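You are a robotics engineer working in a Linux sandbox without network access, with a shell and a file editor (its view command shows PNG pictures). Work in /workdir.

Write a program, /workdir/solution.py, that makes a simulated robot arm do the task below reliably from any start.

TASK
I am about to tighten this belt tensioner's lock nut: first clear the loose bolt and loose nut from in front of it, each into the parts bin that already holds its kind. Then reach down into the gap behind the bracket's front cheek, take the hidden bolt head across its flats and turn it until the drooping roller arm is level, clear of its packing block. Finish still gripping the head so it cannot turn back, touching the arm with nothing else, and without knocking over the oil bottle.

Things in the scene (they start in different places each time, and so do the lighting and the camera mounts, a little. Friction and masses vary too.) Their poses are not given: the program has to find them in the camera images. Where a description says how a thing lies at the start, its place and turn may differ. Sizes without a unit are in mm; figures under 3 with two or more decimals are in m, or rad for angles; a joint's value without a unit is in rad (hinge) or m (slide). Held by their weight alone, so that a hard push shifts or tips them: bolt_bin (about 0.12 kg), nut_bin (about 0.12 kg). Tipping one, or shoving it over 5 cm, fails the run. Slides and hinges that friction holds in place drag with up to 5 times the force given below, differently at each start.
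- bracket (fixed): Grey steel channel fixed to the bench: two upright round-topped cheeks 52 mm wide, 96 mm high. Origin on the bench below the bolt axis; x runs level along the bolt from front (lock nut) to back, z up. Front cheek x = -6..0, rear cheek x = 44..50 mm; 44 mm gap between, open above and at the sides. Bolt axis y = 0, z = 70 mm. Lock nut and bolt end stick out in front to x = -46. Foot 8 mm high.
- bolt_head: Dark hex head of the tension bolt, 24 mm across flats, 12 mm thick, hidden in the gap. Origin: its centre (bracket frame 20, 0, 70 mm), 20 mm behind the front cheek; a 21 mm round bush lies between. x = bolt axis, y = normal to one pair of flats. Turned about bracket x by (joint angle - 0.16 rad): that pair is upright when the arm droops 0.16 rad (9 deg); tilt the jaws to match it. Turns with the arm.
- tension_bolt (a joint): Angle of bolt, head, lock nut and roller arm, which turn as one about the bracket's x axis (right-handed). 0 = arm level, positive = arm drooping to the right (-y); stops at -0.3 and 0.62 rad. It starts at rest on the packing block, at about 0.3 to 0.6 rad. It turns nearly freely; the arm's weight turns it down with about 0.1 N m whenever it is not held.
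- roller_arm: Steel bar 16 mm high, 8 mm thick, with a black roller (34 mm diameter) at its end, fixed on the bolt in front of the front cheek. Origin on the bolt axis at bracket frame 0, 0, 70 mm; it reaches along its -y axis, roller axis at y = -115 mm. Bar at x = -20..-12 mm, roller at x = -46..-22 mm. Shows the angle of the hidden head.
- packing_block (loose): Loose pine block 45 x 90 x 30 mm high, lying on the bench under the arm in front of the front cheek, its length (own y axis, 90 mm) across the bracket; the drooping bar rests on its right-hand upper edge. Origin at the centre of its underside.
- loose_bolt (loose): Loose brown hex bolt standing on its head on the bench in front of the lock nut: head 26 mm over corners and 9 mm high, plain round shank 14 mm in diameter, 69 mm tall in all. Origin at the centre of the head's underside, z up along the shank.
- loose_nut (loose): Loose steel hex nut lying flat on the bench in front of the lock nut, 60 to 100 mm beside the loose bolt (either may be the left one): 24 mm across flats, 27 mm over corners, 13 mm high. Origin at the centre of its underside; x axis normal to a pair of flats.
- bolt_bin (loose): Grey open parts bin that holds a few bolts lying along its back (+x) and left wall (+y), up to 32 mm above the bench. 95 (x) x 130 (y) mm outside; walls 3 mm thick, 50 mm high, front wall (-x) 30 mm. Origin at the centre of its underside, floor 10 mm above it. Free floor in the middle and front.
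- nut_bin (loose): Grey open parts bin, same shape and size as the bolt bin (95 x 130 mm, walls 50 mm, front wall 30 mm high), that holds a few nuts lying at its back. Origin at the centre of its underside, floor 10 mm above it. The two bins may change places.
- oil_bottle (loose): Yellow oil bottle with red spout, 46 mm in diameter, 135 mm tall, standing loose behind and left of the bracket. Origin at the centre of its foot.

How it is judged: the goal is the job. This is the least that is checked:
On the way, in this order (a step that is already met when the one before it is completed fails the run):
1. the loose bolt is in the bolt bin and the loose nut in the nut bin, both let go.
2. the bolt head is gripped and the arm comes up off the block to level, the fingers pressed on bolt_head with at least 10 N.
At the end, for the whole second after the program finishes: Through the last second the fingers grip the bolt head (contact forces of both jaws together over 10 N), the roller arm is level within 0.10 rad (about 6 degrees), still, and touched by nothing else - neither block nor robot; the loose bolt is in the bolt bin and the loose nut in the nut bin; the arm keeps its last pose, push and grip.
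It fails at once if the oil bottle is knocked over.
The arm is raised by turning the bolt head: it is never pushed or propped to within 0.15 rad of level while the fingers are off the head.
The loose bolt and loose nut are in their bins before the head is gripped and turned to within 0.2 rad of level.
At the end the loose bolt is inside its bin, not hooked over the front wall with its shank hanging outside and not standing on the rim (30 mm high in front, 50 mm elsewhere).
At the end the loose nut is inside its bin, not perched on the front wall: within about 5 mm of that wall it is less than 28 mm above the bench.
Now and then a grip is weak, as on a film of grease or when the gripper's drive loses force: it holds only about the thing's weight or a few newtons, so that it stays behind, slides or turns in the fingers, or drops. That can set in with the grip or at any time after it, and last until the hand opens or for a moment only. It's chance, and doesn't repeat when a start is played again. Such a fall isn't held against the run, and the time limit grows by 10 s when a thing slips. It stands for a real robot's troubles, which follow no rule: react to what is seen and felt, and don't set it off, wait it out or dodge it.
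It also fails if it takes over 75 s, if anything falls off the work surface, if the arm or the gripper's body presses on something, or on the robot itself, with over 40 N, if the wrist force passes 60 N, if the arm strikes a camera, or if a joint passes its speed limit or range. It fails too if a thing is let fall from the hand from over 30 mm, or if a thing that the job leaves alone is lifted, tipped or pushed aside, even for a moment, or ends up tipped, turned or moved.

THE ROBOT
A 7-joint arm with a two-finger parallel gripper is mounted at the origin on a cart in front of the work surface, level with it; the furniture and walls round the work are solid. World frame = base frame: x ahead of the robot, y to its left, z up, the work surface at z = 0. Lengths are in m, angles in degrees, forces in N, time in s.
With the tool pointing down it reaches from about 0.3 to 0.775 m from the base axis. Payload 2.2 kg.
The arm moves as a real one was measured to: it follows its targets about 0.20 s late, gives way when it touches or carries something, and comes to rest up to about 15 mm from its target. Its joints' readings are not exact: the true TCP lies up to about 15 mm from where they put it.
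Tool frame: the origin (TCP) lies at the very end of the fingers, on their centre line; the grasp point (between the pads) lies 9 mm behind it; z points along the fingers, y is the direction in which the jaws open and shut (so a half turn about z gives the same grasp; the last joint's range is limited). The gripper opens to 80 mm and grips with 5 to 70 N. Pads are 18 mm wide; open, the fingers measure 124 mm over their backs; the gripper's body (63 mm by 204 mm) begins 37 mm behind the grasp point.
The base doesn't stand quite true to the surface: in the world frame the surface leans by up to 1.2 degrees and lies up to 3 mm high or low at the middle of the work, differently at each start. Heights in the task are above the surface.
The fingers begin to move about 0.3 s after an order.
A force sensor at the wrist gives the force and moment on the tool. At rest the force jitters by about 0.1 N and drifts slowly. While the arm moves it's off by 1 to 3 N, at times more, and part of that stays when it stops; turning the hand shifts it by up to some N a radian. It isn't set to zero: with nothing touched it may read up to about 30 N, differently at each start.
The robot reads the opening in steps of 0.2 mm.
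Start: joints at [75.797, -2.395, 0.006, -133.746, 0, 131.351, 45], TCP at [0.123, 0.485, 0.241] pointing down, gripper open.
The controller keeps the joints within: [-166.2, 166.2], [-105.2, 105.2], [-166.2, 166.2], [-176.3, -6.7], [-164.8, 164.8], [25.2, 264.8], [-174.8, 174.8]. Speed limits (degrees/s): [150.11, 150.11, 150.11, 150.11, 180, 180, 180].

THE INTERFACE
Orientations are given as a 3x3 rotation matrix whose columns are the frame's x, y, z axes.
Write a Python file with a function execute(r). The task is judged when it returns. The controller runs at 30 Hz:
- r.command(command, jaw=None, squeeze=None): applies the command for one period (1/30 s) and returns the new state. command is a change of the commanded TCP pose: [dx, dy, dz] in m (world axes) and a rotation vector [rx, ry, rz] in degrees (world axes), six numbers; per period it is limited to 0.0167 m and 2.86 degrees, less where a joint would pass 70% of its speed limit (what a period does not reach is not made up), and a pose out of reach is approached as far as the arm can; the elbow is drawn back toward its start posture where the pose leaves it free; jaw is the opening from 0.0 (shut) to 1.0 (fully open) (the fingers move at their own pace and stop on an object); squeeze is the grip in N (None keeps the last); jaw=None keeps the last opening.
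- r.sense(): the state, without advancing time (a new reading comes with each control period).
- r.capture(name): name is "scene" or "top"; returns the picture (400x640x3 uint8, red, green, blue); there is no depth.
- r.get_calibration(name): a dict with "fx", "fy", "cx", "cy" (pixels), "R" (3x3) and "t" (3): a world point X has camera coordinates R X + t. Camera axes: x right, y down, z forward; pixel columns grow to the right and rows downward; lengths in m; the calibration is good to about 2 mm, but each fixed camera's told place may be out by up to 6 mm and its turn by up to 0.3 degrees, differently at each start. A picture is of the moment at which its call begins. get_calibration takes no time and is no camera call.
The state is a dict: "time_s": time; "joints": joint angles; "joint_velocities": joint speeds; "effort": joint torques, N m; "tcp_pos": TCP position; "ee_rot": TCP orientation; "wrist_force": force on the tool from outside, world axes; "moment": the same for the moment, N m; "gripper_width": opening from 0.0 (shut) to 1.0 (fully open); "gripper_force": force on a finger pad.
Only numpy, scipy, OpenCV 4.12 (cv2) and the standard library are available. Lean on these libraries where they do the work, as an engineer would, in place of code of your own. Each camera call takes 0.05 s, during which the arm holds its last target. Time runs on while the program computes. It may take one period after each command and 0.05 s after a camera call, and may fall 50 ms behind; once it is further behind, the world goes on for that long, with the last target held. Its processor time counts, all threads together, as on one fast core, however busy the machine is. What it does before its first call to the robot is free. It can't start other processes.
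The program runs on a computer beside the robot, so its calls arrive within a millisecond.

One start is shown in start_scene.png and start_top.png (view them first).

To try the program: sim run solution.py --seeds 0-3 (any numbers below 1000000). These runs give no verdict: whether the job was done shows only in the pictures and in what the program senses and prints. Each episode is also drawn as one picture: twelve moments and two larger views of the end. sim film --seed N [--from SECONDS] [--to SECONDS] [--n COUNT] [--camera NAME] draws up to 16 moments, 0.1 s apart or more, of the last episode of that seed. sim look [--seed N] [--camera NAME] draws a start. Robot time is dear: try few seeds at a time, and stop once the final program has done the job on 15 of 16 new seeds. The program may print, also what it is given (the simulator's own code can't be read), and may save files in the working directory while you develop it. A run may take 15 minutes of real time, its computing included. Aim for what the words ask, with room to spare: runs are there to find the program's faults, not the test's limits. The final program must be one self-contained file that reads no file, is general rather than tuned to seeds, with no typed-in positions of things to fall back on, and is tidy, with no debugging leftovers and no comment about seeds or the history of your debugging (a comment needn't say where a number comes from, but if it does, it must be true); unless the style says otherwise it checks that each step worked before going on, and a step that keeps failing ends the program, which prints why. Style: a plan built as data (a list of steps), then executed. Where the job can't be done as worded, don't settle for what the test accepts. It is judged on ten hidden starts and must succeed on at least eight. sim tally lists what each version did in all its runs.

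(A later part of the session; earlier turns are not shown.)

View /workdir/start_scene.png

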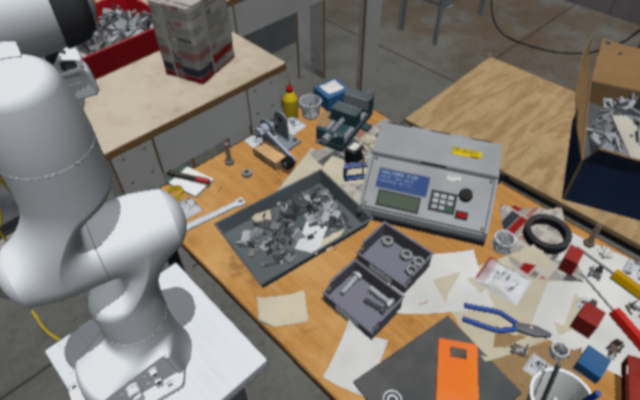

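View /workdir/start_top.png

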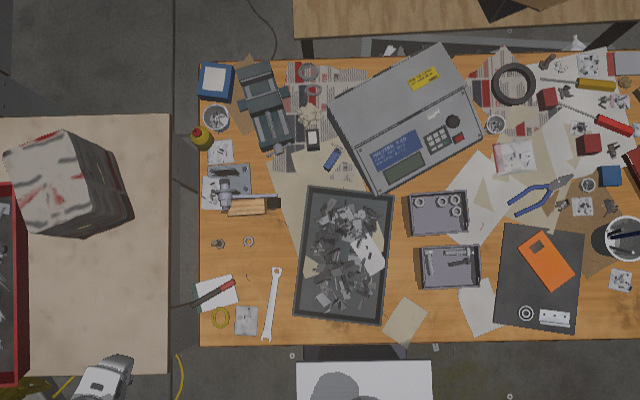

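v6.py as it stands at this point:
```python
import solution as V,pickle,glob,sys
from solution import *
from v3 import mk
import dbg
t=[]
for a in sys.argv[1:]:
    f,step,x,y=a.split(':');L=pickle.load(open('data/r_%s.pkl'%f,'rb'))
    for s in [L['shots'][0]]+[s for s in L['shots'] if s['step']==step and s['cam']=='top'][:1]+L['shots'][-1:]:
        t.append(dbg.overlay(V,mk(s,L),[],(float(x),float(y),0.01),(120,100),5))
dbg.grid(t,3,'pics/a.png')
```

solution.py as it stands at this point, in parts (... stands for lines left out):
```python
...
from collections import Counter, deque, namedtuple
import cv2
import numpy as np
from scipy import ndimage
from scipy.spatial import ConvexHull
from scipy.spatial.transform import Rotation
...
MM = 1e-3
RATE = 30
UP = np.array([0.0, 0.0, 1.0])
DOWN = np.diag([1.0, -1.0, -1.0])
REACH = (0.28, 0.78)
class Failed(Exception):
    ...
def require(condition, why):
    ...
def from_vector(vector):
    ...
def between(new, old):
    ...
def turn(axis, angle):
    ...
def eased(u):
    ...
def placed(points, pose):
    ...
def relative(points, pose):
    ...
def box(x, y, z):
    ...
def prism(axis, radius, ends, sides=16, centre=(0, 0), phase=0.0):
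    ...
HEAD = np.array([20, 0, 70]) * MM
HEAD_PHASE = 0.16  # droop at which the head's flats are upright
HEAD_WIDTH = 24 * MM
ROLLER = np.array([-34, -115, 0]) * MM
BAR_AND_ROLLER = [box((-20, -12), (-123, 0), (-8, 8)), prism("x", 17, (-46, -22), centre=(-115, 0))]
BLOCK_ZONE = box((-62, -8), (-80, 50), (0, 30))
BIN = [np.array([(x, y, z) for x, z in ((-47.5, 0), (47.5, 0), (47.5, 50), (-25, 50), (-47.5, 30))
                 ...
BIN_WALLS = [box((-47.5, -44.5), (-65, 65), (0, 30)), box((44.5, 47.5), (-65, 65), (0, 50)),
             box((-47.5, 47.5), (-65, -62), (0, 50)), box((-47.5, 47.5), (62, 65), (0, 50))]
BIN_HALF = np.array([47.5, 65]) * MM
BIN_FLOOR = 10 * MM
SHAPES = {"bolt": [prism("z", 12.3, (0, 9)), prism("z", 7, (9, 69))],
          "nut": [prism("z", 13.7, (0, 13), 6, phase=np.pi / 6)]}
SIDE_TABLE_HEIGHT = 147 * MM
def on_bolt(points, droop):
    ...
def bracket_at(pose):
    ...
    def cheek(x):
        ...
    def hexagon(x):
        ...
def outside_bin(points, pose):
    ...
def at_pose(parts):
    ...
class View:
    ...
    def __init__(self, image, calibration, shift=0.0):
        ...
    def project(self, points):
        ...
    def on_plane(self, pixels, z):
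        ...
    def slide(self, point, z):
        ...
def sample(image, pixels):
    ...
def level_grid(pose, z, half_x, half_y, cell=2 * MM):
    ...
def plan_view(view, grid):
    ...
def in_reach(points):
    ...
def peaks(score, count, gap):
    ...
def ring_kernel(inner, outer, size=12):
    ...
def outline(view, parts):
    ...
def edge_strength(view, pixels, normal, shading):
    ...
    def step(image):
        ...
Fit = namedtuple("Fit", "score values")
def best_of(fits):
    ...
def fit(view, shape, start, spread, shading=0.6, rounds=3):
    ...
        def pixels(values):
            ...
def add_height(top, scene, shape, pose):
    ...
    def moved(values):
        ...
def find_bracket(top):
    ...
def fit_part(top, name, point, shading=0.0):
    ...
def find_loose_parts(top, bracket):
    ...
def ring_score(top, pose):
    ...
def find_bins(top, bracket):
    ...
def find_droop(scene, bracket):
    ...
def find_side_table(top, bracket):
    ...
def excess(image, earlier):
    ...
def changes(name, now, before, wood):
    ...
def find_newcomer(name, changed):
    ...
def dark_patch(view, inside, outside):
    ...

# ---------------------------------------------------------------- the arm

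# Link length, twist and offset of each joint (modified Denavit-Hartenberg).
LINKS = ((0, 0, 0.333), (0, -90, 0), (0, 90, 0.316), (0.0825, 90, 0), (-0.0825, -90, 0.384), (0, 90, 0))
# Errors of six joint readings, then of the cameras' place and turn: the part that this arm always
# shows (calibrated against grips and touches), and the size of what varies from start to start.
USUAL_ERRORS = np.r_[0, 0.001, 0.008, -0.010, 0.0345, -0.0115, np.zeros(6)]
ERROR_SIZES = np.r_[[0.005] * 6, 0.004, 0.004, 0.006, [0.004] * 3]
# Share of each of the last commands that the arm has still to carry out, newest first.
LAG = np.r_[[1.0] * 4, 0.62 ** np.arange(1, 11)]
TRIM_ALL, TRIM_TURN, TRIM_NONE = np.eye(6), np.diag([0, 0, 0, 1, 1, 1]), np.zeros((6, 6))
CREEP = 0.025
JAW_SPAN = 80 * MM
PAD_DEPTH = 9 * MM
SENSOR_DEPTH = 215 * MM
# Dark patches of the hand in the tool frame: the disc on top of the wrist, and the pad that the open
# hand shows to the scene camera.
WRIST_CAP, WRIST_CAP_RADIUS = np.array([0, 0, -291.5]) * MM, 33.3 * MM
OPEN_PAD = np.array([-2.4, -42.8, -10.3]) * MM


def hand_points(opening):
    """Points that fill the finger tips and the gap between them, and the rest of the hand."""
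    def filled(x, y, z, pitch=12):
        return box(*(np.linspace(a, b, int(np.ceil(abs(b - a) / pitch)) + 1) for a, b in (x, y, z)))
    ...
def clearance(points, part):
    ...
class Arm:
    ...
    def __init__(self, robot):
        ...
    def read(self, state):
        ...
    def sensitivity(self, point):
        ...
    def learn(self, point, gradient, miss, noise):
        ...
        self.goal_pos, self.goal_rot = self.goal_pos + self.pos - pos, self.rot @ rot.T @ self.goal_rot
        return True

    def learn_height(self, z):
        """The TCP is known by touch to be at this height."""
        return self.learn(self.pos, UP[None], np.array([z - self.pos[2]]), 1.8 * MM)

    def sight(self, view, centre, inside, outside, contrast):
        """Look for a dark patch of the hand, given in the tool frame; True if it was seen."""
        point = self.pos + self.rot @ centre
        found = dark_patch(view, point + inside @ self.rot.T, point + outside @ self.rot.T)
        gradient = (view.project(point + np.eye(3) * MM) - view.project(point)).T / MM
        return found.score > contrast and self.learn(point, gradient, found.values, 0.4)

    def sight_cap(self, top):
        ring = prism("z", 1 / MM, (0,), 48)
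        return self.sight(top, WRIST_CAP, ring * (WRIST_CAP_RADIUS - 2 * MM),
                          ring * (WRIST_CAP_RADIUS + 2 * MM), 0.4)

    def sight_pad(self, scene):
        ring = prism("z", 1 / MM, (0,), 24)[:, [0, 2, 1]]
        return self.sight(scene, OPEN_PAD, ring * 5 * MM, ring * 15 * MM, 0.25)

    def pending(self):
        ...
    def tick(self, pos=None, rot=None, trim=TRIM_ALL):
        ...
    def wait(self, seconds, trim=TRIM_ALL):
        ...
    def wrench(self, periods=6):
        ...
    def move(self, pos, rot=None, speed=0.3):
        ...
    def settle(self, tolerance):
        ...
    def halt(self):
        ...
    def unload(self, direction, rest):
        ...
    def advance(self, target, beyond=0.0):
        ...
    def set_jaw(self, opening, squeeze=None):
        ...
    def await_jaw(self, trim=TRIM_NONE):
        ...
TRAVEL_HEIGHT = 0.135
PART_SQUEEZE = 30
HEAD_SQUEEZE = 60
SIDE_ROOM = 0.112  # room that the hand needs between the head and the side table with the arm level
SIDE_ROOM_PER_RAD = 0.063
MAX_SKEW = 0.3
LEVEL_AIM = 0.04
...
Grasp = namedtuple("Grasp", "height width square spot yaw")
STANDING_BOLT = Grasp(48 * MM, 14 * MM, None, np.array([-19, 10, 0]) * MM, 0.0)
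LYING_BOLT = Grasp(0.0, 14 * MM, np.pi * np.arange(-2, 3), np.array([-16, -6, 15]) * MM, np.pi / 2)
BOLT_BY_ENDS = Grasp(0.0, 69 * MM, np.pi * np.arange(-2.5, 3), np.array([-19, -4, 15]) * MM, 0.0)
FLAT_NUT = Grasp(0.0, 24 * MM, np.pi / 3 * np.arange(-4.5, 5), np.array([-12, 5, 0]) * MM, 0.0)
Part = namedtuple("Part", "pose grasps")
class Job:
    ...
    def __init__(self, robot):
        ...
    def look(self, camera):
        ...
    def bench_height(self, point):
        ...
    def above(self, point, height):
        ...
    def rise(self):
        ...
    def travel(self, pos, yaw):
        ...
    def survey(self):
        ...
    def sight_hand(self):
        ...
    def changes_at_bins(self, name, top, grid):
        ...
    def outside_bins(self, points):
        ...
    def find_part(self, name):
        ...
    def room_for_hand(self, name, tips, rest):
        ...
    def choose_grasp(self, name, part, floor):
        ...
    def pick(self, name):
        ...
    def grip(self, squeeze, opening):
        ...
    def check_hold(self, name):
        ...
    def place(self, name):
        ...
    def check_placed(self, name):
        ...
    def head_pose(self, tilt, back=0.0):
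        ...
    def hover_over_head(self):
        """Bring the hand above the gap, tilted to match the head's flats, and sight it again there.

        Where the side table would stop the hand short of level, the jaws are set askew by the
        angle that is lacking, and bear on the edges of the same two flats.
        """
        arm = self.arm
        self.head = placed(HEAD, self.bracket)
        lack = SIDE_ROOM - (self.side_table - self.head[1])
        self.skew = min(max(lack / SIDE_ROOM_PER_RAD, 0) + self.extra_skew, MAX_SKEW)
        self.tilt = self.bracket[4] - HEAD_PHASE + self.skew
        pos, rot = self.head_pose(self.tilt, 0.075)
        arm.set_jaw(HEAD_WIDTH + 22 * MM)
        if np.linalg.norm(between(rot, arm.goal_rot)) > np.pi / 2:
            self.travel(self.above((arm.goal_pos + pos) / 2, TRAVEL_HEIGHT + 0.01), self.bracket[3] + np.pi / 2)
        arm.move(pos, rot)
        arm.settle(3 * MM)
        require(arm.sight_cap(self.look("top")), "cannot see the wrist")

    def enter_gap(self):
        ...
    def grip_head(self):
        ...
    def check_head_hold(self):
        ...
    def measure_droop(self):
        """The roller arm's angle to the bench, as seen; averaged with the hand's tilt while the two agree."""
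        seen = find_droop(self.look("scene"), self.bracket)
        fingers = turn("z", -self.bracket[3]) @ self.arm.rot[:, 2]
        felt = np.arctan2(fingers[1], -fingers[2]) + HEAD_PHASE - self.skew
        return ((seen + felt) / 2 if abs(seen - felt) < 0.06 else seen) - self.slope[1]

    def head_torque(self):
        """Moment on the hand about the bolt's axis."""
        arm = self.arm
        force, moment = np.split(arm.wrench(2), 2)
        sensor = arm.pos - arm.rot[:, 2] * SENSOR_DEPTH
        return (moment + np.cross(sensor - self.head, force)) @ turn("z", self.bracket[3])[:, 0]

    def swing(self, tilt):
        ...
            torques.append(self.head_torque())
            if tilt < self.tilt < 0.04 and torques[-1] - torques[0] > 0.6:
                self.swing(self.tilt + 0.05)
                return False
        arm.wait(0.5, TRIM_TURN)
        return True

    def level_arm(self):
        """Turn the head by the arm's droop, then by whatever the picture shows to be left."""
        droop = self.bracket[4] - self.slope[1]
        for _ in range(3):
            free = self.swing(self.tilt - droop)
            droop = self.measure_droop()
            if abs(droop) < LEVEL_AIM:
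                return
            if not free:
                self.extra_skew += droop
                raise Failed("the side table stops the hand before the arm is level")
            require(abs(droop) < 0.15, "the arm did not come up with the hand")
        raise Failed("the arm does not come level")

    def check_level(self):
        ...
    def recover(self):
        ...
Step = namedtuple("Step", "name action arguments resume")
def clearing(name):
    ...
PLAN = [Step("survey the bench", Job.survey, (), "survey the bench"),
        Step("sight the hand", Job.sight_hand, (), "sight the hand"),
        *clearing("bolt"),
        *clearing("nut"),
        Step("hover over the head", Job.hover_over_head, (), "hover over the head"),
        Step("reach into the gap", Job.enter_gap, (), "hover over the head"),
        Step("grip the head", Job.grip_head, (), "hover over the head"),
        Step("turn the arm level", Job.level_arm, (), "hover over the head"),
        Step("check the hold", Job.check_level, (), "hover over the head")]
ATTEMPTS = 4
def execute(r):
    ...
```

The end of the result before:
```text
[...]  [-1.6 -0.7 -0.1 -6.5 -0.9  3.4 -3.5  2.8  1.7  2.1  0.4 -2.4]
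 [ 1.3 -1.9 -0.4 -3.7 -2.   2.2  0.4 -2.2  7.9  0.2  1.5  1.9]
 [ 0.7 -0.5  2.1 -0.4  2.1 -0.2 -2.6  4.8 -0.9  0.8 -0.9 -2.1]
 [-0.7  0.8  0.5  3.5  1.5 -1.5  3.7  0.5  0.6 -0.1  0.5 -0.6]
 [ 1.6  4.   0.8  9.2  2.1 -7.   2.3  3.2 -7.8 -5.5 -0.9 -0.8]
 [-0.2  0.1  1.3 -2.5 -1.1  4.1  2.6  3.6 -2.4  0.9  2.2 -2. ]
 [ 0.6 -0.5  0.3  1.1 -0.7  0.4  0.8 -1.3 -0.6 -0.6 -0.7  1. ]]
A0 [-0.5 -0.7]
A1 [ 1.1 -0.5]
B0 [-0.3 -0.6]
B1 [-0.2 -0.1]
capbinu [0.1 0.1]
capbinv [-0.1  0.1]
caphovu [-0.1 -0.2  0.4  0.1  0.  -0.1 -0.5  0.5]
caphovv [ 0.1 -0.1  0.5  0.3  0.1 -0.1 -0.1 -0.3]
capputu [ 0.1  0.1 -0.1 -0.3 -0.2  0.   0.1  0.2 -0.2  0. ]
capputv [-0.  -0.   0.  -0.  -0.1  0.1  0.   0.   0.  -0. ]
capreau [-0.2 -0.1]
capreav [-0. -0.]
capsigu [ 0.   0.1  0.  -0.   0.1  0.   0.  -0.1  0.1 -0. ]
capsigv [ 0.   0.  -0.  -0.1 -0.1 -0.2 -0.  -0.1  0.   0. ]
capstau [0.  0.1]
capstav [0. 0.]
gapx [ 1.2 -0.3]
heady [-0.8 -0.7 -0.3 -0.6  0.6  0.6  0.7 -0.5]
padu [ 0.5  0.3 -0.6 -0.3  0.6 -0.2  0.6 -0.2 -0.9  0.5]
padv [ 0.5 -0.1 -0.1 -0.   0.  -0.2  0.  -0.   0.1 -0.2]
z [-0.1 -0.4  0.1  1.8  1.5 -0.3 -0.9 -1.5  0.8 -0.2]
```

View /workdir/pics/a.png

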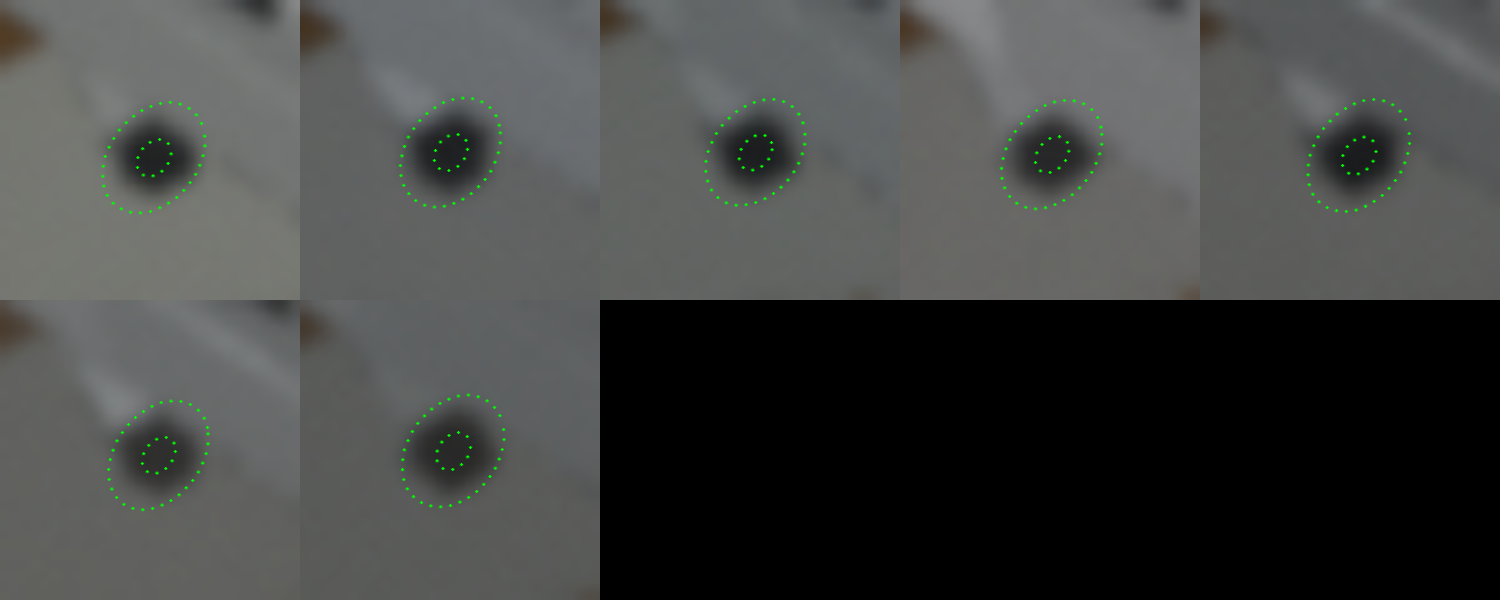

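```bash
cd /workdir; python3 - <<'E'
s=open('solution.py').read()
def rep(a,b,n=1):
    global s
    assert s.count(a)>=1,a
    s=s.replace(a,b)
def span(a,b,new):
    global s
    i=s.index(a); j=s.index(b,i); s=s[:i]+new+s[j:]
rep("np.r_[0, 0.001, 0.008, -0.010, 0.0345, -0.0115, np.zeros(6)]","np.r_[-0.004, 0.003, 0.0115, -0.010, 0.035, -0.008, np.zeros(6)]")
rep("[-2.4, -42.8, -10.3]","[-2.9, -43.2, -10.6]")
rep("1.8 * MM)\n\n    def sight","1.0 * MM)\n\n    def sight")
rep("inside, outside, contrast):","inside, outside, contrast, noise):")
rep("found.values, 0.4)","found.values, noise)")
rep("(WRIST_CAP_RADIUS + 2 * MM), 0.4)","(WRIST_CAP_RADIUS + 2 * MM), contrast=0.4, noise=0.4)")
rep("ring * 15 * MM, 0.25)","ring * 15 * MM, contrast=0.25, noise=0.8)")
span("    def head_torque","    def level_arm",'''    def head_torque(self, rest):
        """Moment on the hand about the bolt's axis, over and above a wrench read at rest."""
        arm = self.arm
        force, moment = np.split(arm.wrench(2) - rest, 2)
        sensor = arm.pos - arm.rot[:, 2] * SENSOR_DEPTH
        return (moment + np.cross(sensor - self.head, force)) @ turn("z", self.bracket[3])[:, 0]

    def swing(self, tilt):
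        """Turn the hand about the bolt, slowly at the end; False if it touched the side table first."""
        arm, rest, speed, torques = self.arm, self.arm.wrench(), 0.0, deque(maxlen=12)
        while abs(tilt - self.tilt) > 1e-6:
            speed = min(speed + 0.03, np.clip(1.5 * abs(tilt - self.tilt), 0.08, 0.3))
            self.tilt += np.clip(tilt - self.tilt, -speed / RATE, speed / RATE)
            arm.tick(*self.head_pose(self.tilt), TRIM_TURN)
            torques.append(self.head_torque(rest))
            if tilt < self.tilt < self.table_tilt + 0.1 and torques[-1] - torques[0] > 0.6:
                self.swing(self.tilt + 0.05)
                return False
        arm.wait(0.5, TRIM_TURN)
        return True

''')
span("        lack = SIDE_ROOM","        self.tilt = self.bracket[4]",'''        self.table_tilt = (SIDE_ROOM - (self.side_table - self.head[1])) / SIDE_ROOM_PER_RAD - HEAD_PHASE
        self.skew = min(max(self.table_tilt - (self.slope[1] - HEAD_PHASE), 0) + self.extra_skew, MAX_SKEW)
''')
open('solution.py','w').write(s)
E
sed -n '/^# -* the arm/,$p' solution.py; awk 'length>115' solution.py | wc -l
```

```text
# ---------------------------------------------------------------- the arm

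# Link length, twist and offset of each joint (modified Denavit-Hartenberg).
LINKS = ((0, 0, 0.333), (0, -90, 0), (0, 90, 0.316), (0.0825, 90, 0), (-0.0825, -90, 0.384), (0, 90, 0))
# Errors of six joint readings, then of the cameras' place and turn: the part that this arm always
# shows (calibrated against grips and touches), and the size of what varies from start to start.
USUAL_ERRORS = np.r_[-0.004, 0.003, 0.0115, -0.010, 0.035, -0.008, np.zeros(6)]
ERROR_SIZES = np.r_[[0.005] * 6, 0.004, 0.004, 0.006, [0.004] * 3]
# Share of each of the last commands that the arm has still to carry out, newest first.
LAG = np.r_[[1.0] * 4, 0.62 ** np.arange(1, 11)]
TRIM_ALL, TRIM_TURN, TRIM_NONE = np.eye(6), np.diag([0, 0, 0, 1, 1, 1]), np.zeros((6, 6))
CREEP = 0.025
JAW_SPAN = 80 * MM
PAD_DEPTH = 9 * MM
SENSOR_DEPTH = 215 * MM
# Dark patches of the hand in the tool frame: the disc on top of the wrist, and the pad that the open
# hand shows to the scene camera.
WRIST_CAP, WRIST_CAP_RADIUS = np.array([0, 0, -291.5]) * MM, 33.3 * MM
OPEN_PAD = np.array([-2.9, -43.2, -10.6]) * MM


def hand_points(opening):
    """Points that fill the finger tips and the gap between them, and the rest of the hand."""
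    def filled(x, y, z, pitch=12):
        return box(*(np.linspace(a, b, int(np.ceil(abs(b - a) / pitch)) + 1) for a, b in (x, y, z)))
    inner = opening / 2 / MM
    tips = filled((-10, 10), (-inner - 13, inner + 13), (-3, -3), 3)
    roots = [filled((-10, 10), (side * inner, side * (inner + 22)), (-30, -46)) for side in (1, -1)]
    body = [filled((-24, 24), (-104, 100), (z, z)) for z in (-46, -70, -105)]
    wrist = [prism("z", 44, (-115, -150)), filled((-35, 35), (40, 88), (-115, -115))]
    return tips, np.vstack(roots + body + wrist)


def clearance(points, part):
    """Least distance from a convex part of each set of points, negative inside it."""
    faces = np.unique(ConvexHull(part).equations.round(6), axis=0)
    return (points @ faces[:, :3].T + faces[:, 3]).max(-1).min(-1)


class Arm:
    """Closed-loop motion of the TCP in the cameras' frame."""

    def __init__(self, robot):
        self.robot = robot
        self.errors, self.covariance = USUAL_ERRORS, np.diag(ERROR_SIZES ** 2)
        self.sent = deque([np.zeros(6)] * len(LAG), len(LAG))
        self.wrenches = deque(maxlen=6)
        self.jaw, self.squeeze, self.jaw_due = 1.0, None, 0.0
        self.watch = None
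        self.read(robot.sense())
        self.goal_pos, self.goal_rot = self.pos, self.rot

    def read(self, state):
        """Take in a state and correct its pose by the errors found so far."""
        self.state = state
        self.time = state["time_s"]
        self.width = state["gripper_width"] * JAW_SPAN
        self.wrenches.append(np.r_[state["wrist_force"], state["moment"]])
        rot, origin, axes, origins = np.eye(3), np.zeros(3), [], []
        for (length, twist, offset), angle in zip(LINKS, np.radians(state["joints"])):
            origin = origin + rot[:, 0] * length
            rot = rot @ turn("x", np.radians(twist)) @ turn("z", angle)
            origin = origin + rot[:, 2] * offset
            axes.append(rot[:, 2])
            origins.append(origin)
        self.axes = np.vstack([axes, np.zeros((3, 3)), np.eye(3)])
        self.origins = np.vstack([origins, np.tile((np.mean(REACH), 0, 0), (6, 1))])
        self.pos = state["tcp_pos"] + self.sensitivity(state["tcp_pos"]) @ self.errors
        self.rot = from_vector(self.errors @ self.axes) @ state["ee_rot"]

    def sensitivity(self, point):
        """How each error moves a point of the hand."""
        columns = np.cross(self.axes, point - self.origins)
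        columns[6:9] = np.eye(3)
        return columns.T

    def learn(self, point, gradient, miss, noise):
        """Kalman update from a measurement of a point of the hand that missed its forecast."""
        h = gradient @ self.sensitivity(point)
        spread = h @ self.covariance @ h.T + noise ** 2 * np.eye(len(h))
        if miss @ np.linalg.solve(spread, miss) > 5 ** 2:
            return False
        gain = self.covariance @ h.T @ np.linalg.inv(spread)
        self.errors = self.errors + gain @ miss
        self.covariance = self.covariance - gain @ h @ self.covariance
        pos, rot = self.pos, self.rot
        self.read(self.state)
        self.goal_pos, self.goal_rot = self.goal_pos + self.pos - pos, self.rot @ rot.T @ self.goal_rot
        return True

    def learn_height(self, z):
        """The TCP is known by touch to be at this height."""
        return self.learn(self.pos, UP[None], np.array([z - self.pos[2]]), 1.0 * MM)

    def sight(self, view, centre, inside, outside, contrast, noise):
        """Look for a dark patch of the hand, given in the tool frame; True if it was seen."""
        point = self.pos + self.rot @ centre
        found = dark_patch(view, point + inside @ self.rot.T, point + outside @ self.rot.T)
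        gradient = (view.project(point + np.eye(3) * MM) - view.project(point)).T / MM
        return found.score > contrast and self.learn(point, gradient, found.values, noise)

    def sight_cap(self, top):
        ring = prism("z", 1 / MM, (0,), 48)
        return self.sight(top, WRIST_CAP, ring * (WRIST_CAP_RADIUS - 2 * MM),
                          ring * (WRIST_CAP_RADIUS + 2 * MM), contrast=0.4, noise=0.4)

    def sight_pad(self, scene):
        ring = prism("z", 1 / MM, (0,), 24)[:, [0, 2, 1]]
        return self.sight(scene, OPEN_PAD, ring * 5 * MM, ring * 15 * MM, contrast=0.25, noise=0.8)

    def pending(self):
        """The part of the commands sent that the arm has still to carry out."""
        return LAG @ np.array(self.sent)

    def tick(self, pos=None, rot=None, trim=TRIM_ALL):
        """One period toward a pose; trim selects the directions in which offsets are servoed out."""
        pos = self.goal_pos if pos is None else pos
        rot = self.goal_rot if rot is None else rot
        pending = self.pending()
        offset = np.r_[self.goal_pos - self.pos, between(self.goal_rot, self.rot)] - pending
        haste = np.linalg.norm(pending * (1, 1, 1, 0.2, 0.2, 0.2)) / (12 * MM)
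        change = np.r_[pos - self.goal_pos, between(rot, self.goal_rot)] + trim @ offset * 0.2 / (1 + haste ** 2)
        self.sent.appendleft(change)
        self.goal_pos, self.goal_rot = pos, rot
        self.read(self.robot.command(np.r_[change[:3], np.degrees(change[3:])], self.jaw, self.squeeze))
        if self.watch:
            self.watch()

    def wait(self, seconds, trim=TRIM_ALL):
        for _ in range(round(seconds * RATE)):
            self.tick(trim=trim)

    def wrench(self, periods=6):
        return np.mean(list(self.wrenches)[-periods:], 0)

    def move(self, pos, rot=None, speed=0.3):
        """Smooth straight move at a mean speed; it stops if the hand runs into something."""
        start_pos, start_rot, rest = self.goal_pos, self.goal_rot, self.wrench()
        swing = np.zeros(3) if rot is None else between(rot, start_rot)
        length = np.linalg.norm(pos - start_pos)
        seconds = max(length / speed, np.linalg.norm(swing) / 0.9, 2.2 * np.sqrt(length), 0.15)
        for u in np.linspace(0, 1, int(seconds * RATE) + 1)[1:]:
            self.tick(start_pos + eased(u) * (pos - start_pos), from_vector(eased(u) * swing) @ start_rot)
            if np.linalg.norm((self.wrench(2) - rest)[:3]) > 20:
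                self.halt()
                raise Failed("the hand ran into something")

    def settle(self, tolerance):
        """Wait until the TCP rests at its goal."""
        calm = 0
        for _ in range(2 * RATE):
            self.tick()
            close = (np.linalg.norm(self.goal_pos - self.pos) < tolerance
                     and np.linalg.norm(between(self.goal_rot, self.rot)) < 10 * tolerance)
            calm = calm + 1 if close else 0
            if calm >= 3:
                return
        require(np.linalg.norm(self.goal_pos - self.pos) < 3 * tolerance, "the arm does not reach its goal")

    def halt(self):
        """Take back what the arm has still to carry out, so that it stays where it is."""
        pending = self.pending()
        periods = int(np.linalg.norm(pending * (1, 1, 1, 0.3, 0.3, 0.3)) / (12 * MM)) + 1
        for _ in range(periods):
            self.tick(self.goal_pos - pending[:3] / periods,
                      from_vector(-pending[3:] / periods) @ self.goal_rot, TRIM_NONE)
        self.wait(0.2, TRIM_NONE)
        self.goal_pos = self.pos

    def unload(self, direction, rest):
        """Ease off a contact until the hand hardly presses on it."""
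        for _ in range(12):
            if (rest - self.wrench(2))[:3] @ direction < 1.5:
                break
            self.tick(self.goal_pos - direction * MM / 2, trim=TRIM_NONE)
        self.goal_pos = self.pos

    def advance(self, target, beyond=0.0):
        """Go along the fingers to a target, or beyond it, and stop on contact; True if there was any.

        The move slows to a creep but never stops or turns back on the way, because joints that
        stick would pull the hand off its line.
        """
        direction, rest, speed = self.goal_rot[:, 2], self.wrench(), 0.0
        trim = TRIM_ALL - np.outer(*[np.r_[direction, 0, 0, 0]] * 2)
        for _ in range(8 * RATE):
            left = (target - self.pos - self.pending()[:3]) @ direction
            if left < -beyond:
                self.wait(0.3, trim)
                self.goal_pos = self.pos
                return False
            speed = min(speed + 0.015, np.clip(3 * (left - 0.02), CREEP, 0.12))
            aside = trim[:3, :3] @ (target - self.goal_pos)
            self.tick(self.goal_pos + direction * speed / RATE + 0.25 * aside, trim=trim)
            if (rest - self.wrench(2))[:3] @ direction > 2.5 + 30 * speed:
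                self.halt()
                self.unload(direction, rest)
                return True
        raise Failed("the arm does not advance")

    def set_jaw(self, opening, squeeze=None):
        self.jaw, self.squeeze = opening / JAW_SPAN, squeeze
        self.jaw_due = self.time + 0.45

    def await_jaw(self, trim=TRIM_NONE):
        """Wait until the fingers have stopped."""
        widths = deque([self.width + 1], 4)
        while self.time < self.jaw_due + 2 and (self.time < self.jaw_due or np.ptp(widths) > 0.3 * MM):
            self.tick(trim=trim)
            widths.append(self.width)


# ---------------------------------------------------------------- the job

TRAVEL_HEIGHT = 0.135
PART_SQUEEZE = 30
HEAD_SQUEEZE = 60
SIDE_ROOM = 0.112  # room that the hand needs between the head and the side table with the arm level
SIDE_ROOM_PER_RAD = 0.063
MAX_SKEW = 0.3
LEVEL_AIM = 0.04

# A way to take a loose part: TCP height (nil: on what it lies on), width between the pads, the hand's
# yaws relative to the part that are square to it, and the part's spot and the hand's yaw in the bin.
# A lying bolt is let go a little above the floor, where the fingers cannot wedge in the bin.
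Grasp = namedtuple("Grasp", "height width square spot yaw")
STANDING_BOLT = Grasp(48 * MM, 14 * MM, None, np.array([-19, 10, 0]) * MM, 0.0)
LYING_BOLT = Grasp(0.0, 14 * MM, np.pi * np.arange(-2, 3), np.array([-16, -6, 15]) * MM, np.pi / 2)
BOLT_BY_ENDS = Grasp(0.0, 69 * MM, np.pi * np.arange(-2.5, 3), np.array([-19, -4, 15]) * MM, 0.0)
FLAT_NUT = Grasp(0.0, 24 * MM, np.pi / 3 * np.arange(-4.5, 5), np.array([-12, 5, 0]) * MM, 0.0)
Part = namedtuple("Part", "pose grasps")


class Job:
    """What is known about the bench, and the actions from which the plan is made."""

    def __init__(self, robot):
        self.robot, self.arm = robot, Arm(robot)
        self.lookout = self.arm.pos, self.arm.rot
        self.scene_shift = np.zeros(3)
        self.parts, self.held, self.on_head = {}, None, False
        self.lost, self.tried_yaws, self.extra_skew = set(), [], 0.0

    def look(self, camera):
        return View(self.robot.capture(camera), self.robot.get_calibration(camera),
                    self.scene_shift if camera == "scene" else 0.0)

    def bench_height(self, point):
        return self.bracket[2] + self.slope @ (point[:2] - self.bracket[:2])

    def above(self, point, height):
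        return np.r_[point[:2], self.bench_height(point) + height]

    def rise(self):
        """Straight up to travel height."""
        arm = self.arm
        top = self.above(arm.goal_pos, TRAVEL_HEIGHT)
        if top[2] > arm.goal_pos[2] + 5 * MM:
            arm.move(top)

    def travel(self, pos, yaw):
        """Move with the hand upright, turning it the way that keeps the last joint in range."""
        arm = self.arm
        x_axis = arm.goal_rot[:, 0]
        now = (np.arctan2(x_axis[1], x_axis[0]) + 2) % (2 * np.pi) - 2
        if abs(yaw - now) > 0.9 * np.pi:
            arm.move((arm.goal_pos + pos) / 2, turn("z", (now + yaw) / 2) @ DOWN)
        arm.move(pos, turn("z", yaw) @ DOWN)

    def survey(self):
        self.scene_shift = np.zeros(3)
        top, scene = self.look("top"), self.look("scene")
        self.bracket, self.scene_shift = add_height(top, scene, bracket_at, find_bracket(top))
        self.bins = {name: add_height(top, scene, at_pose(BIN), pose)[0]
                     for name, pose in find_bins(top, self.bracket).items()}
        offset = np.mean([pose[:3] for pose in self.bins.values()], 0) - self.bracket[:3]
        self.slope = offset[:2] * offset[2] / (offset[:2] @ offset[:2])
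        self.side_table = find_side_table(top, self.bracket)
        poses = find_loose_parts(top, self.bracket)
        self.parts = {"bolt": Part(poses["bolt"], [STANDING_BOLT]), "nut": Part(poses["nut"], [FLAT_NUT])}
        self.first_places = [top.slide(pose[:3] + 0.02 * UP, pose[2]) for pose in poses.values()]
        self.wood = np.median(plan_view(top, level_grid(poses["nut"], 0, 0.04, 0.04))[0])
        self.first_picture = top
        middle = np.mean([pose[:2] for pose in poses.values()], 0)
        self.station = self.above(np.minimum(middle, (np.inf, self.side_table - 0.13)), TRAVEL_HEIGHT)

    def sight_hand(self):
        """Find the true hand in both pictures, above the loose parts."""
        arm = self.arm
        arm.set_jaw(JAW_SPAN)
        if arm.goal_pos[2] > self.station[2] + 0.05:
            self.travel(self.station + 0.06 * UP, 0)
        self.travel(self.station, 0)
        arm.settle(3 * MM)
        top, scene = self.look("top"), self.look("scene")
        self.bins_picture, self.bins_then = top, dict(self.bins)
        require(arm.sight_cap(top), "cannot see the wrist")
        require(arm.sight_pad(scene), "cannot see the finger pad")

    def changes_at_bins(self, name, top, grid):
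        """Changes since the bins were last pictured, allowing for their having shifted."""
        now = plan_view(top, grid)
        changed = changes(name, now, plan_view(self.bins_picture, grid), self.wood)
        for kind, old_pose in self.bins_then.items():
< truncated lines 305-306 >
...)
            changed &= changes(name, now, before, self.wood) | (outside_bin(grid, pose) > 0.02)
        return changed

    def outside_bins(self, points):
        return np.min([outside_bin(points, pose) for pose in self.bins.values()], 0)

    def find_part(self, name):
        """Search the bench for a part whose place is not known, with the arm out of the way."""
        if name in self.parts or self.held:
            return
        arm, waypoint = self.arm, np.r_[self.station[:2], self.lookout[0][2]]
        self.lost.add(name)
        self.rise()
        arm.set_jaw(JAW_SPAN)
        if arm.goal_pos[1] < self.station[1] + 0.1:
            arm.move(waypoint, DOWN, 0.4)
        arm.move(*self.lookout)
        arm.settle(6 * MM)
        top = self.look("top")
        grid = level_grid(np.r_[self.above(np.array([0.47, 0]), 0), 0], 0.01, 0.26, 0.42)
        warmth, light = plan_view(self.first_picture, grid)
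        for place in self.first_places:
            warmth[np.linalg.norm(grid[..., :2] - place[:2], axis=-1) < 0.028] = self.wood
        changed = np.where(self.outside_bins(grid) < 0.03, self.changes_at_bins(name, top, grid),
                           changes(name, plan_view(top, grid), (warmth, light), self.wood))
        for other in self.parts.values():
            changed &= np.linalg.norm(grid[..., :2] - other.pose[:2], axis=-1) > 0.022
        points = grid[find_newcomer(name, changed)]
        axis = np.r_[np.linalg.eigh(np.cov(points[:, :2].T))[1][:, 1], 0]
        along = (points - points.mean(0)) @ axis
        centre = points.mean(0) + axis * (along.min() + along.max()) / 2
        base = self.above(top.slide(centre, self.bench_height(centre) + 0.01), 0)
        if name == "nut":
            self.parts[name] = Part(fit_part(top, name, base, 0.6).values, [FLAT_NUT])
        elif np.ptp(along) < 42 * MM and len(points) > 90:
            self.parts[name] = Part(fit_part(top, name, base, 0.6).values, [STANDING_BOLT])
        else:
            self.parts[name] = Part(np.r_[base, np.arctan2(axis[1], axis[0])], [LYING_BOLT, BOLT_BY_ENDS])
        arm.move(waypoint, DOWN)

    def room_for_hand(self, name, tips, rest):
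        """Clearance of each placing of the hand. The light bins may be nudged, but not stood on."""
        table = box((0, 800), (0, 300), (-100, SIDE_TABLE_HEIGHT / MM)) + (0, self.side_table, self.bracket[2])
        firm = [*bracket_at(self.bracket), placed(BLOCK_ZONE, self.bracket), table]
        for other in self.parts.keys() - {name}:
            firm += at_pose(SHAPES[other])(self.parts[other].pose)
        walls = [wall for pose in self.bins.values() for wall in at_pose(BIN_WALLS)(pose)]
        centre, room = tips[0].mean(0), np.full(len(tips), 15 * MM)
        for points, parts in ((np.hstack([tips, rest]), firm), (tips, walls)):
            for part in parts:
                if np.linalg.norm(np.clip(centre, part.min(0), part.max(0)) - centre) < 0.13:
                    room = np.minimum(room, clearance(points, part))
        return room

    def choose_grasp(self, name, part, floor):
        """Grasp, opening and yaw for a pick: clear of everything, square to the part and not yet tried.

        A part that was lost lies among things of unknown shape, so there the finger tips also keep
        to bare wood where they can.
        """
        lost, options = name in self.lost, []
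        for rank, grasp in enumerate(part.grasps):
            yaws = np.radians(np.arange(-75, 126, 5.0))
            square = yaws if grasp.square is None else part.pose[3] + grasp.square
            yaws = np.r_[yaws, square[(square > yaws[0]) & (square < yaws[-1])]]
            skew = np.abs(yaws[:, None] - square).min(1)
            allowed = skew < (0.1 if grasp is BOLT_BY_ENDS else 0.53)
            yaws, skew = yaws[allowed], skew[allowed]
            rots = np.array([(turn("z", yaw) @ DOWN).T for yaw in yaws])
            tried = sum(np.abs(np.sin(yaws - yaw)) < 0.4 for yaw in self.tried_yaws)
            tcp = np.r_[part.pose[:2], floor + grasp.height]
            for narrowing, spare in enumerate((0.036, 0.02, 0.012) if lost else (0.02,)):
                opening = min(grasp.width + spare, JAW_SPAN)
                tips, rest = (points @ rots + tcp for points in hand_points(opening))
                room = self.room_for_hand(name, tips, rest)
                cost = 30 * skew ** 2 + np.abs(yaws) + 15 * tried + 8 * rank + narrowing - room / MM
                if lost:
                    clutter = (plan_view(self.first_picture, tips + 0.02 * UP)[0] < 0.7 * self.wood).mean(1)
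                    cost += 100 * clutter + 3 * np.abs(yaws) + np.maximum(room / MM - 5, 0)
                options += [(c, grasp, opening, yaw) for c, yaw in zip(cost[room > MM], yaws[room > MM])]
        require(options, f"there is no room for the hand round the {name}")
        return min(options, key=lambda option: option[0])[1:]

    def pick(self, name):
        if self.held:
            return
        arm, part = self.arm, self.parts[name]
        floor = part.pose[2] + (BIN_FLOOR if self.outside_bins(part.pose[:3]) < 0 else 0)
        grasp, opening, yaw = self.choose_grasp(name, part, floor)
        tcp = np.r_[part.pose[:2], floor + grasp.height]
        self.tried_yaws.append(yaw)
        self.rise()
        arm.set_jaw(opening)
        self.travel(self.above(tcp, TRAVEL_HEIGHT), yaw)
        arm.settle(5 * MM)
        touched = arm.advance(tcp, 0.0 if grasp.height else 0.02)
        require(arm.pos[2] < tcp[2] + 10 * MM, f"something stops the hand above the {name}")
        del self.parts[name]
        if touched and not grasp.height and name not in self.lost:
            arm.learn_height(floor)
        self.grip(PART_SQUEEZE, opening)
        require(max(grasp.width - 12 * MM, 11 * MM) < arm.width < grasp.width + 14 * MM,
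                f"the fingers missed the {name}")
        self.held, self.tried_yaws = grasp, []
        arm.watch = lambda: self.check_hold(name)
        self.rise()

    def grip(self, squeeze, opening):
        """Close the fingers; a grip that comes out weak is opened and taken again."""
        arm = self.arm
        for _ in range(3):
            arm.set_jaw(0, squeeze)
            arm.await_jaw()
            if arm.width < 5 * MM or arm.state["gripper_force"] > squeeze / 2:
                return
            arm.set_jaw(opening)
            arm.await_jaw()
        raise Failed("the grip stays weak")

    def check_hold(self, name):
        if self.arm.width < 8 * MM:
            self.held = self.arm.watch = None
            raise Failed(f"the {name} slipped out of the fingers")

    def place(self, name):
        """Carry the held part to the free floor of its bin, touch it down and let go."""
        arm, grasp, pose = self.arm, self.held, self.bins[name]
        spot = placed(grasp.spot, pose)
        tcp = self.above(spot, BIN_FLOOR + grasp.spot[2] + grasp.height)
        self.rise()
        self.travel(self.above(spot, TRAVEL_HEIGHT), pose[3] + grasp.yaw)
        arm.settle(4 * MM)
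        arm.sight_cap(self.look("top"))
        # Contact is not required: a part that slides in the fingers is down without being felt.
        arm.advance(tcp, 0.0 if grasp.spot[2] else 0.014)
        self.held = arm.watch = None
        arm.set_jaw(arm.width + (16 if grasp is STANDING_BOLT else 7) * MM)
        arm.await_jaw()
        self.rise()

    def check_placed(self, name):
        """Look that the part lies wholly inside its bin."""
        self.travel(self.station, 0)
        self.arm.settle(6 * MM)
        top, grid = self.look("top"), level_grid(self.bins[name], 0.025, 0.09, 0.09)
        points = grid[find_newcomer(name, self.changes_at_bins(name, top, grid))]
        require(np.percentile(outside_bin(points, self.bins[name]), 97) < 0, f"the {name} is not inside its bin")
        self.bins_picture, self.bins_then = top, dict(self.bins)

    def head_pose(self, tilt, back=0.0):
        """TCP pose with the pads on the head and the hand tilted about the bolt, or drawn back from there.

        The hand is turned half round, so that its slimmer end faces the side table.
        """
        rot = turn("z", self.bracket[3]) @ turn("x", tilt) @ turn("z", np.pi) @ DOWN
        return self.head + rot[:, 2] * (PAD_DEPTH - back), rot

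    def hover_over_head(self):
        """Bring the hand above the gap, tilted to match the head's flats, and sight it again there.

        Where the side table would stop the hand short of level, the jaws are set askew by the
        angle that is lacking, and bear on the edges of the same two flats.
        """
        arm = self.arm
        self.head = placed(HEAD, self.bracket)
        self.table_tilt = (SIDE_ROOM - (self.side_table - self.head[1])) / SIDE_ROOM_PER_RAD - HEAD_PHASE
        self.skew = min(max(self.table_tilt - (self.slope[1] - HEAD_PHASE), 0) + self.extra_skew, MAX_SKEW)
        self.tilt = self.bracket[4] - HEAD_PHASE + self.skew
        pos, rot = self.head_pose(self.tilt, 0.075)
        arm.set_jaw(HEAD_WIDTH + 22 * MM)
        if np.linalg.norm(between(rot, arm.goal_rot)) > np.pi / 2:
            self.travel(self.above((arm.goal_pos + pos) / 2, TRAVEL_HEIGHT + 0.01), self.bracket[3] + np.pi / 2)
        arm.move(pos, rot)
        arm.settle(3 * MM)
        require(arm.sight_cap(self.look("top")), "cannot see the wrist")

    def enter_gap(self):
        require(not self.arm.advance(self.head_pose(self.tilt)[0]), "the fingers met something above the head")

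    def grip_head(self):
        arm = self.arm
        self.grip(HEAD_SQUEEZE, HEAD_WIDTH + 12 * MM)
        require(22.5 * MM < arm.width < 28 * MM, "the fingers are not on the head")
        arm.goal_pos = arm.pos
        self.head = arm.goal_pos - arm.goal_rot[:, 2] * PAD_DEPTH
        self.on_head, self.head_width = True, arm.width
        arm.watch = self.check_head_hold

    def check_head_hold(self):
        arm = self.arm
        require(arm.state["gripper_force"] > HEAD_SQUEEZE / 3, "the grip on the head went weak")
        require(arm.width < self.head_width + 1.5 * MM, "the head turns in the fingers")

    def measure_droop(self):
        """The roller arm's angle to the bench, as seen; averaged with the hand's tilt while the two agree."""
        seen = find_droop(self.look("scene"), self.bracket)
        fingers = turn("z", -self.bracket[3]) @ self.arm.rot[:, 2]
        felt = np.arctan2(fingers[1], -fingers[2]) + HEAD_PHASE - self.skew
        return ((seen + felt) / 2 if abs(seen - felt) < 0.06 else seen) - self.slope[1]

    def head_torque(self, rest):
        """Moment on the hand about the bolt's axis, over and above a wrench read at rest."""
        arm = self.arm
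        force, moment = np.split(arm.wrench(2) - rest, 2)
        sensor = arm.pos - arm.rot[:, 2] * SENSOR_DEPTH
        return (moment + np.cross(sensor - self.head, force)) @ turn("z", self.bracket[3])[:, 0]

    def swing(self, tilt):
        """Turn the hand about the bolt, slowly at the end; False if it touched the side table first."""
        arm, rest, speed, torques = self.arm, self.arm.wrench(), 0.0, deque(maxlen=12)
        while abs(tilt - self.tilt) > 1e-6:
            speed = min(speed + 0.03, np.clip(1.5 * abs(tilt - self.tilt), 0.08, 0.3))
            self.tilt += np.clip(tilt - self.tilt, -speed / RATE, speed / RATE)
            arm.tick(*self.head_pose(self.tilt), TRIM_TURN)
            torques.append(self.head_torque(rest))
            if tilt < self.tilt < self.table_tilt + 0.1 and torques[-1] - torques[0] > 0.6:
                self.swing(self.tilt + 0.05)
                return False
        arm.wait(0.5, TRIM_TURN)
        return True

    def level_arm(self):
        """Turn the head by the arm's droop, then by whatever the picture shows to be left."""
        droop = self.bracket[4] - self.slope[1]
        for _ in range(3):
            free = self.swing(self.tilt - droop)
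            droop = self.measure_droop()
            if abs(droop) < LEVEL_AIM:
                return
            if not free:
                self.extra_skew += droop
                raise Failed("the side table stops the hand before the arm is level")
            require(abs(droop) < 0.15, "the arm did not come up with the hand")
        raise Failed("the arm does not come level")

    def check_level(self):
        self.arm.wait(0.6, TRIM_NONE)
        droop = self.measure_droop()
        require(abs(droop) < LEVEL_AIM + 0.025, "the arm does not stay level")
        print(f"Holding the arm {np.degrees(droop):+.1f} degrees from level.")
        if self.skew:
            print(f"The side table is close, so the jaws sit {np.degrees(self.skew):.0f} degrees askew on the flats.")

    def recover(self):
        """After a failed step: stop, lower the roller arm if the head is held, and free an empty hand."""
        arm = self.arm
        if self.held:
            return
        arm.watch = None
        if self.on_head:
            self.on_head = False
            self.swing(self.tilt + max(self.bracket[4] - self.slope[1] - self.measure_droop() - 0.02, 0))
            arm.set_jaw(HEAD_WIDTH + 22 * MM)
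            arm.await_jaw()
            self.swing(self.bracket[4] - HEAD_PHASE + self.skew)
        elif arm.jaw == 0 and arm.width > 5 * MM:
            arm.set_jaw(min(arm.width + 12 * MM, JAW_SPAN))
            arm.await_jaw()


Step = namedtuple("Step", "name action arguments resume")


def clearing(name):
    find = f"find the {name}"
    return [Step(find, Job.find_part, (name,), find),
            Step(f"pick up the {name}", Job.pick, (name,), find),
            Step(f"put the {name} in its bin", Job.place, (name,), find),
            Step(f"check the {name}", Job.check_placed, (name,), find)]


PLAN = [Step("survey the bench", Job.survey, (), "survey the bench"),
        Step("sight the hand", Job.sight_hand, (), "sight the hand"),
        *clearing("bolt"),
        *clearing("nut"),
        Step("hover over the head", Job.hover_over_head, (), "hover over the head"),
        Step("reach into the gap", Job.enter_gap, (), "hover over the head"),
        Step("grip the head", Job.grip_head, (), "hover over the head"),
        Step("turn the arm level", Job.level_arm, (), "hover over the head"),
        Step("check the hold", Job.check_level, (), "hover over the head")]
ATTEMPTS = 4


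def execute(r):
    job, failures, index = Job(r), Counter(), 0
    names = [step.name for step in PLAN]
    while index < len(PLAN):
        step = PLAN[index]
        try:
            step.action(job, *step.arguments)
            index += 1
        except Failed as why:
            failures[step.name] += 1
            print(f"{job.arm.time:.1f} s: '{step.name}' failed: {why}")
            if failures[step.name] >= ATTEMPTS:
                print("Giving up: the job is not done.")
                return
            job.recover()
            index = names.index(step.resume)
    print("Done.")
1
```

```bash
cd /workdir; python3 - <<'E'
s=open('solution.py').read()
def rep(a,b,n=1):
    global s
    assert s.count(a)>=1,a
    s=s.replace(a,b)
def span(a,b,new):
    global s
    i=s.index(a); j=s.index(b,i); s=s[:i]+new+s[j:]
span("    def find_part","    def room_for_hand",'''    def search(self, name, top):
        """Points of the bench that a lost part covers, from what has changed since the first picture."""
        grid = level_grid(np.r_[self.above(np.array([0.47, 0]), 0), 0], 0.01, 0.26, 0.42)
        warmth, light = plan_view(self.first_picture, grid)
        for place in self.first_places:
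            warmth[np.linalg.norm(grid[..., :2] - place[:2], axis=-1) < 0.028] = self.wood
        changed = np.where(self.outside_bins(grid) < 0.03, self.changes_at_bins(name, top, grid),
                           changes(name, plan_view(top, grid), (warmth, light), self.wood))
        for other in self.parts.values():
            changed &= np.linalg.norm(grid[..., :2] - other.pose[:2], axis=-1) > 0.022
        return grid[find_newcomer(name, changed)]

    def part_from(self, name, top, points):
        """How the part lies that covers these points."""
        axis = np.r_[np.linalg.eigh(np.cov(points[:, :2].T))[1][:, 1], 0]
        along = (points - points.mean(0)) @ axis
        centre = points.mean(0) + axis * (along.min() + along.max()) / 2
        base = self.above(top.slide(centre, self.bench_height(centre) + 0.01), 0)
        if name == "nut":
            return Part(fit_part(top, name, base, 0.6).values, [FLAT_NUT])
        if np.ptp(along) < 42 * MM and len(points) > 90:
            return Part(fit_part(top, name, base, 0.6).values, [STANDING_BOLT])
        return Part(np.r_[base, np.arctan2(axis[1], axis[0])], [LYING_BOLT, BOLT_BY_ENDS])

    def find_part(self, name):
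        """Look for a lost part with the arm out of the way; one that fell into its own bin is left there."""
        arm, waypoint = self.arm, np.r_[self.station[:2], self.lookout[0][2]]
        self.lost.add(name)
        self.rise()
        arm.set_jaw(JAW_SPAN)
        if arm.goal_pos[1] < self.station[1] + 0.1:
            arm.move(waypoint, DOWN, 0.4)
        arm.move(*self.lookout)
        arm.settle(6 * MM)
        top = self.look("top")
        points = self.search(name, top)
        if np.percentile(outside_bin(points, self.bins[name]), 97) > -2 * MM:
            self.parts[name] = self.part_from(name, top, points)
        arm.move(waypoint, DOWN)

''')
rep("    def pick(self, name):\n        if self.held:\n            return\n",'    def pick(self, name):\n        """Take a part from above and lift it; from then on the grip is watched."""\n')
rep("    def survey(self):\n",'    def survey(self):\n        """Find everything in the first pictures, and a station above the loose parts for the hand."""\n')
rep("    def grip_head(self):\n",'    def grip_head(self):\n        """Close on the head, which centres the hand; it is then turned about where it has come to lie."""\n')
rep("    def check_level(self):\n",'    def check_level(self):\n        """Hold still and look that the arm stays level."""\n')
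rep('''            print(f"The side table is close, so the jaws sit {np.degrees(self.skew):.0f} degrees askew on the flats.")''','''            print(f"The side table is close: the jaws sit {np.degrees(self.skew):.0f} degrees askew on the flats.")''')
rep("After a failed step: stop, lower the roller arm if the head is held, and free an empty hand.","After a failed step: lower the roller arm if the head is held; let go of all but a carried part.")
rep('''    def await_jaw(self, trim=TRIM_NONE):''','''    def await_jaw(self):''')
rep("            self.tick(trim=trim)\n            widths","            self.tick(trim=TRIM_NONE)\n            widths")
rep("def wait(self, seconds, trim=TRIM_ALL)","def wait(self, seconds, trim)")
rep("        self.watch = None\n        self.read","        self.watch = None  # called every period; raises Failed when a grip is lost\n        self.read")
rep("CREEP = 0.025\n","CREEP = 0.025  # speed at which contact is expected\n")
rep("        self.parts, self.held, self.on_head = {}, None, False\n","""        self.parts = {}  # loose parts that wait to be picked up at a known place
        self.held = None  # the Grasp by which a loose part is being carried
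        self.on_head = False
""")
i=s.index('Step = namedtuple("Step"')
s=s[:i]+'''# ---------------------------------------------------------------- the plan

# A step is run if needed(job) holds; when it fails, the plan goes on from the step named in resume.
Step = namedtuple("Step", "name action resume arguments needed", defaults=((), lambda job: True))


def clearing(name):
    find, part = f"find the {name}", (name,)
    return [Step(find, Job.find_part, find, part, lambda job: name not in job.parts and not job.held),
            Step(f"pick up the {name}", Job.pick, find, part, lambda job: name in job.parts),
            Step(f"put the {name} in its bin", Job.place, find, part, lambda job: job.held),
            Step(f"check the {name}", Job.check_placed, find, part)]


PLAN = [Step("survey the bench", Job.survey, "survey the bench"),
        Step("sight the hand", Job.sight_hand, "sight the hand"),
        *clearing("bolt"),
        *clearing("nut"),
        Step("hover over the head", Job.hover_over_head, "hover over the head"),
        Step("reach into the gap", Job.enter_gap, "hover over the head"),
        Step("grip the head", Job.grip_head, "hover over the head"),
        Step("turn the arm level", Job.level_arm, "hover over the head"),
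        Step("check the hold", Job.check_level, "hover over the head")]
ATTEMPTS = 4


def execute(r):
    job, failures, index = Job(r), Counter(), 0
    names = [step.name for step in PLAN]
    while index < len(PLAN):
        step = PLAN[index]
        try:
            if step.needed(job):
                step.action(job, *step.arguments)
            index += 1
        except Failed as why:
            failures[step.name] += 1
            print(f"{job.arm.time:.1f} s: '{step.name}' failed: {why}")
            if failures[step.name] >= ATTEMPTS:
                print("Giving up: the job is not done.")
                return
            job.recover()
            index = names.index(step.resume)
    print("Done.")
'''
open('solution.py','w').write(s)
E
python3 -c "import solution"; sim run solution.py --seeds 100-103
```

```text
seed 100: ran (45.12 s, 0.53 s of it while the program computed)
  peaks (forces smoothed over 0.04 s; joint_speed as a share of its limit): {'wrist_N': 10.96, 'joint_speed': 0.64}
  printed:
    Holding the arm -0.0 degrees from level.
    Done.
seed 101: ran (44.02 s, 0.53 s of it while the program computed)
  peaks (forces smoothed over 0.04 s; joint_speed as a share of its limit): {'wrist_N': 10.38, 'joint_speed': 0.52}
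  printed:
    Holding the arm -0.3 degrees from level.
    Done.
seed 102: ran (43.69 s, 0.47 s of it while the program computed)
  peaks (forces smoothed over 0.04 s; joint_speed as a share of its limit): {'wrist_N': 11.5, 'joint_speed': 0.65}
  printed:
    Holding the arm +2.8 degrees from level.
    The side table is close: the jaws sit 12 degrees askew on the flats.
    Done.
seed 103: ran (41.76 s, 0.47 s of it while the program computed)
  peaks (forces smoothed over 0.04 s; joint_speed as a share of its limit): {'wrist_N': 9.39, 'joint_speed': 0.5}
  printed:
    Holding the arm +0.7 degrees from level.
    Done.
seed 100 drawn, picture: /workdir/pics/film_51_100.png
seed 101 drawn, picture: /workdir/pics/film_51_101.png
seed 102 drawn, picture: /workdir/pics/film_51_102.png
seed 103 drawn, picture: /workdir/pics/film_51_103.png
4 run
```

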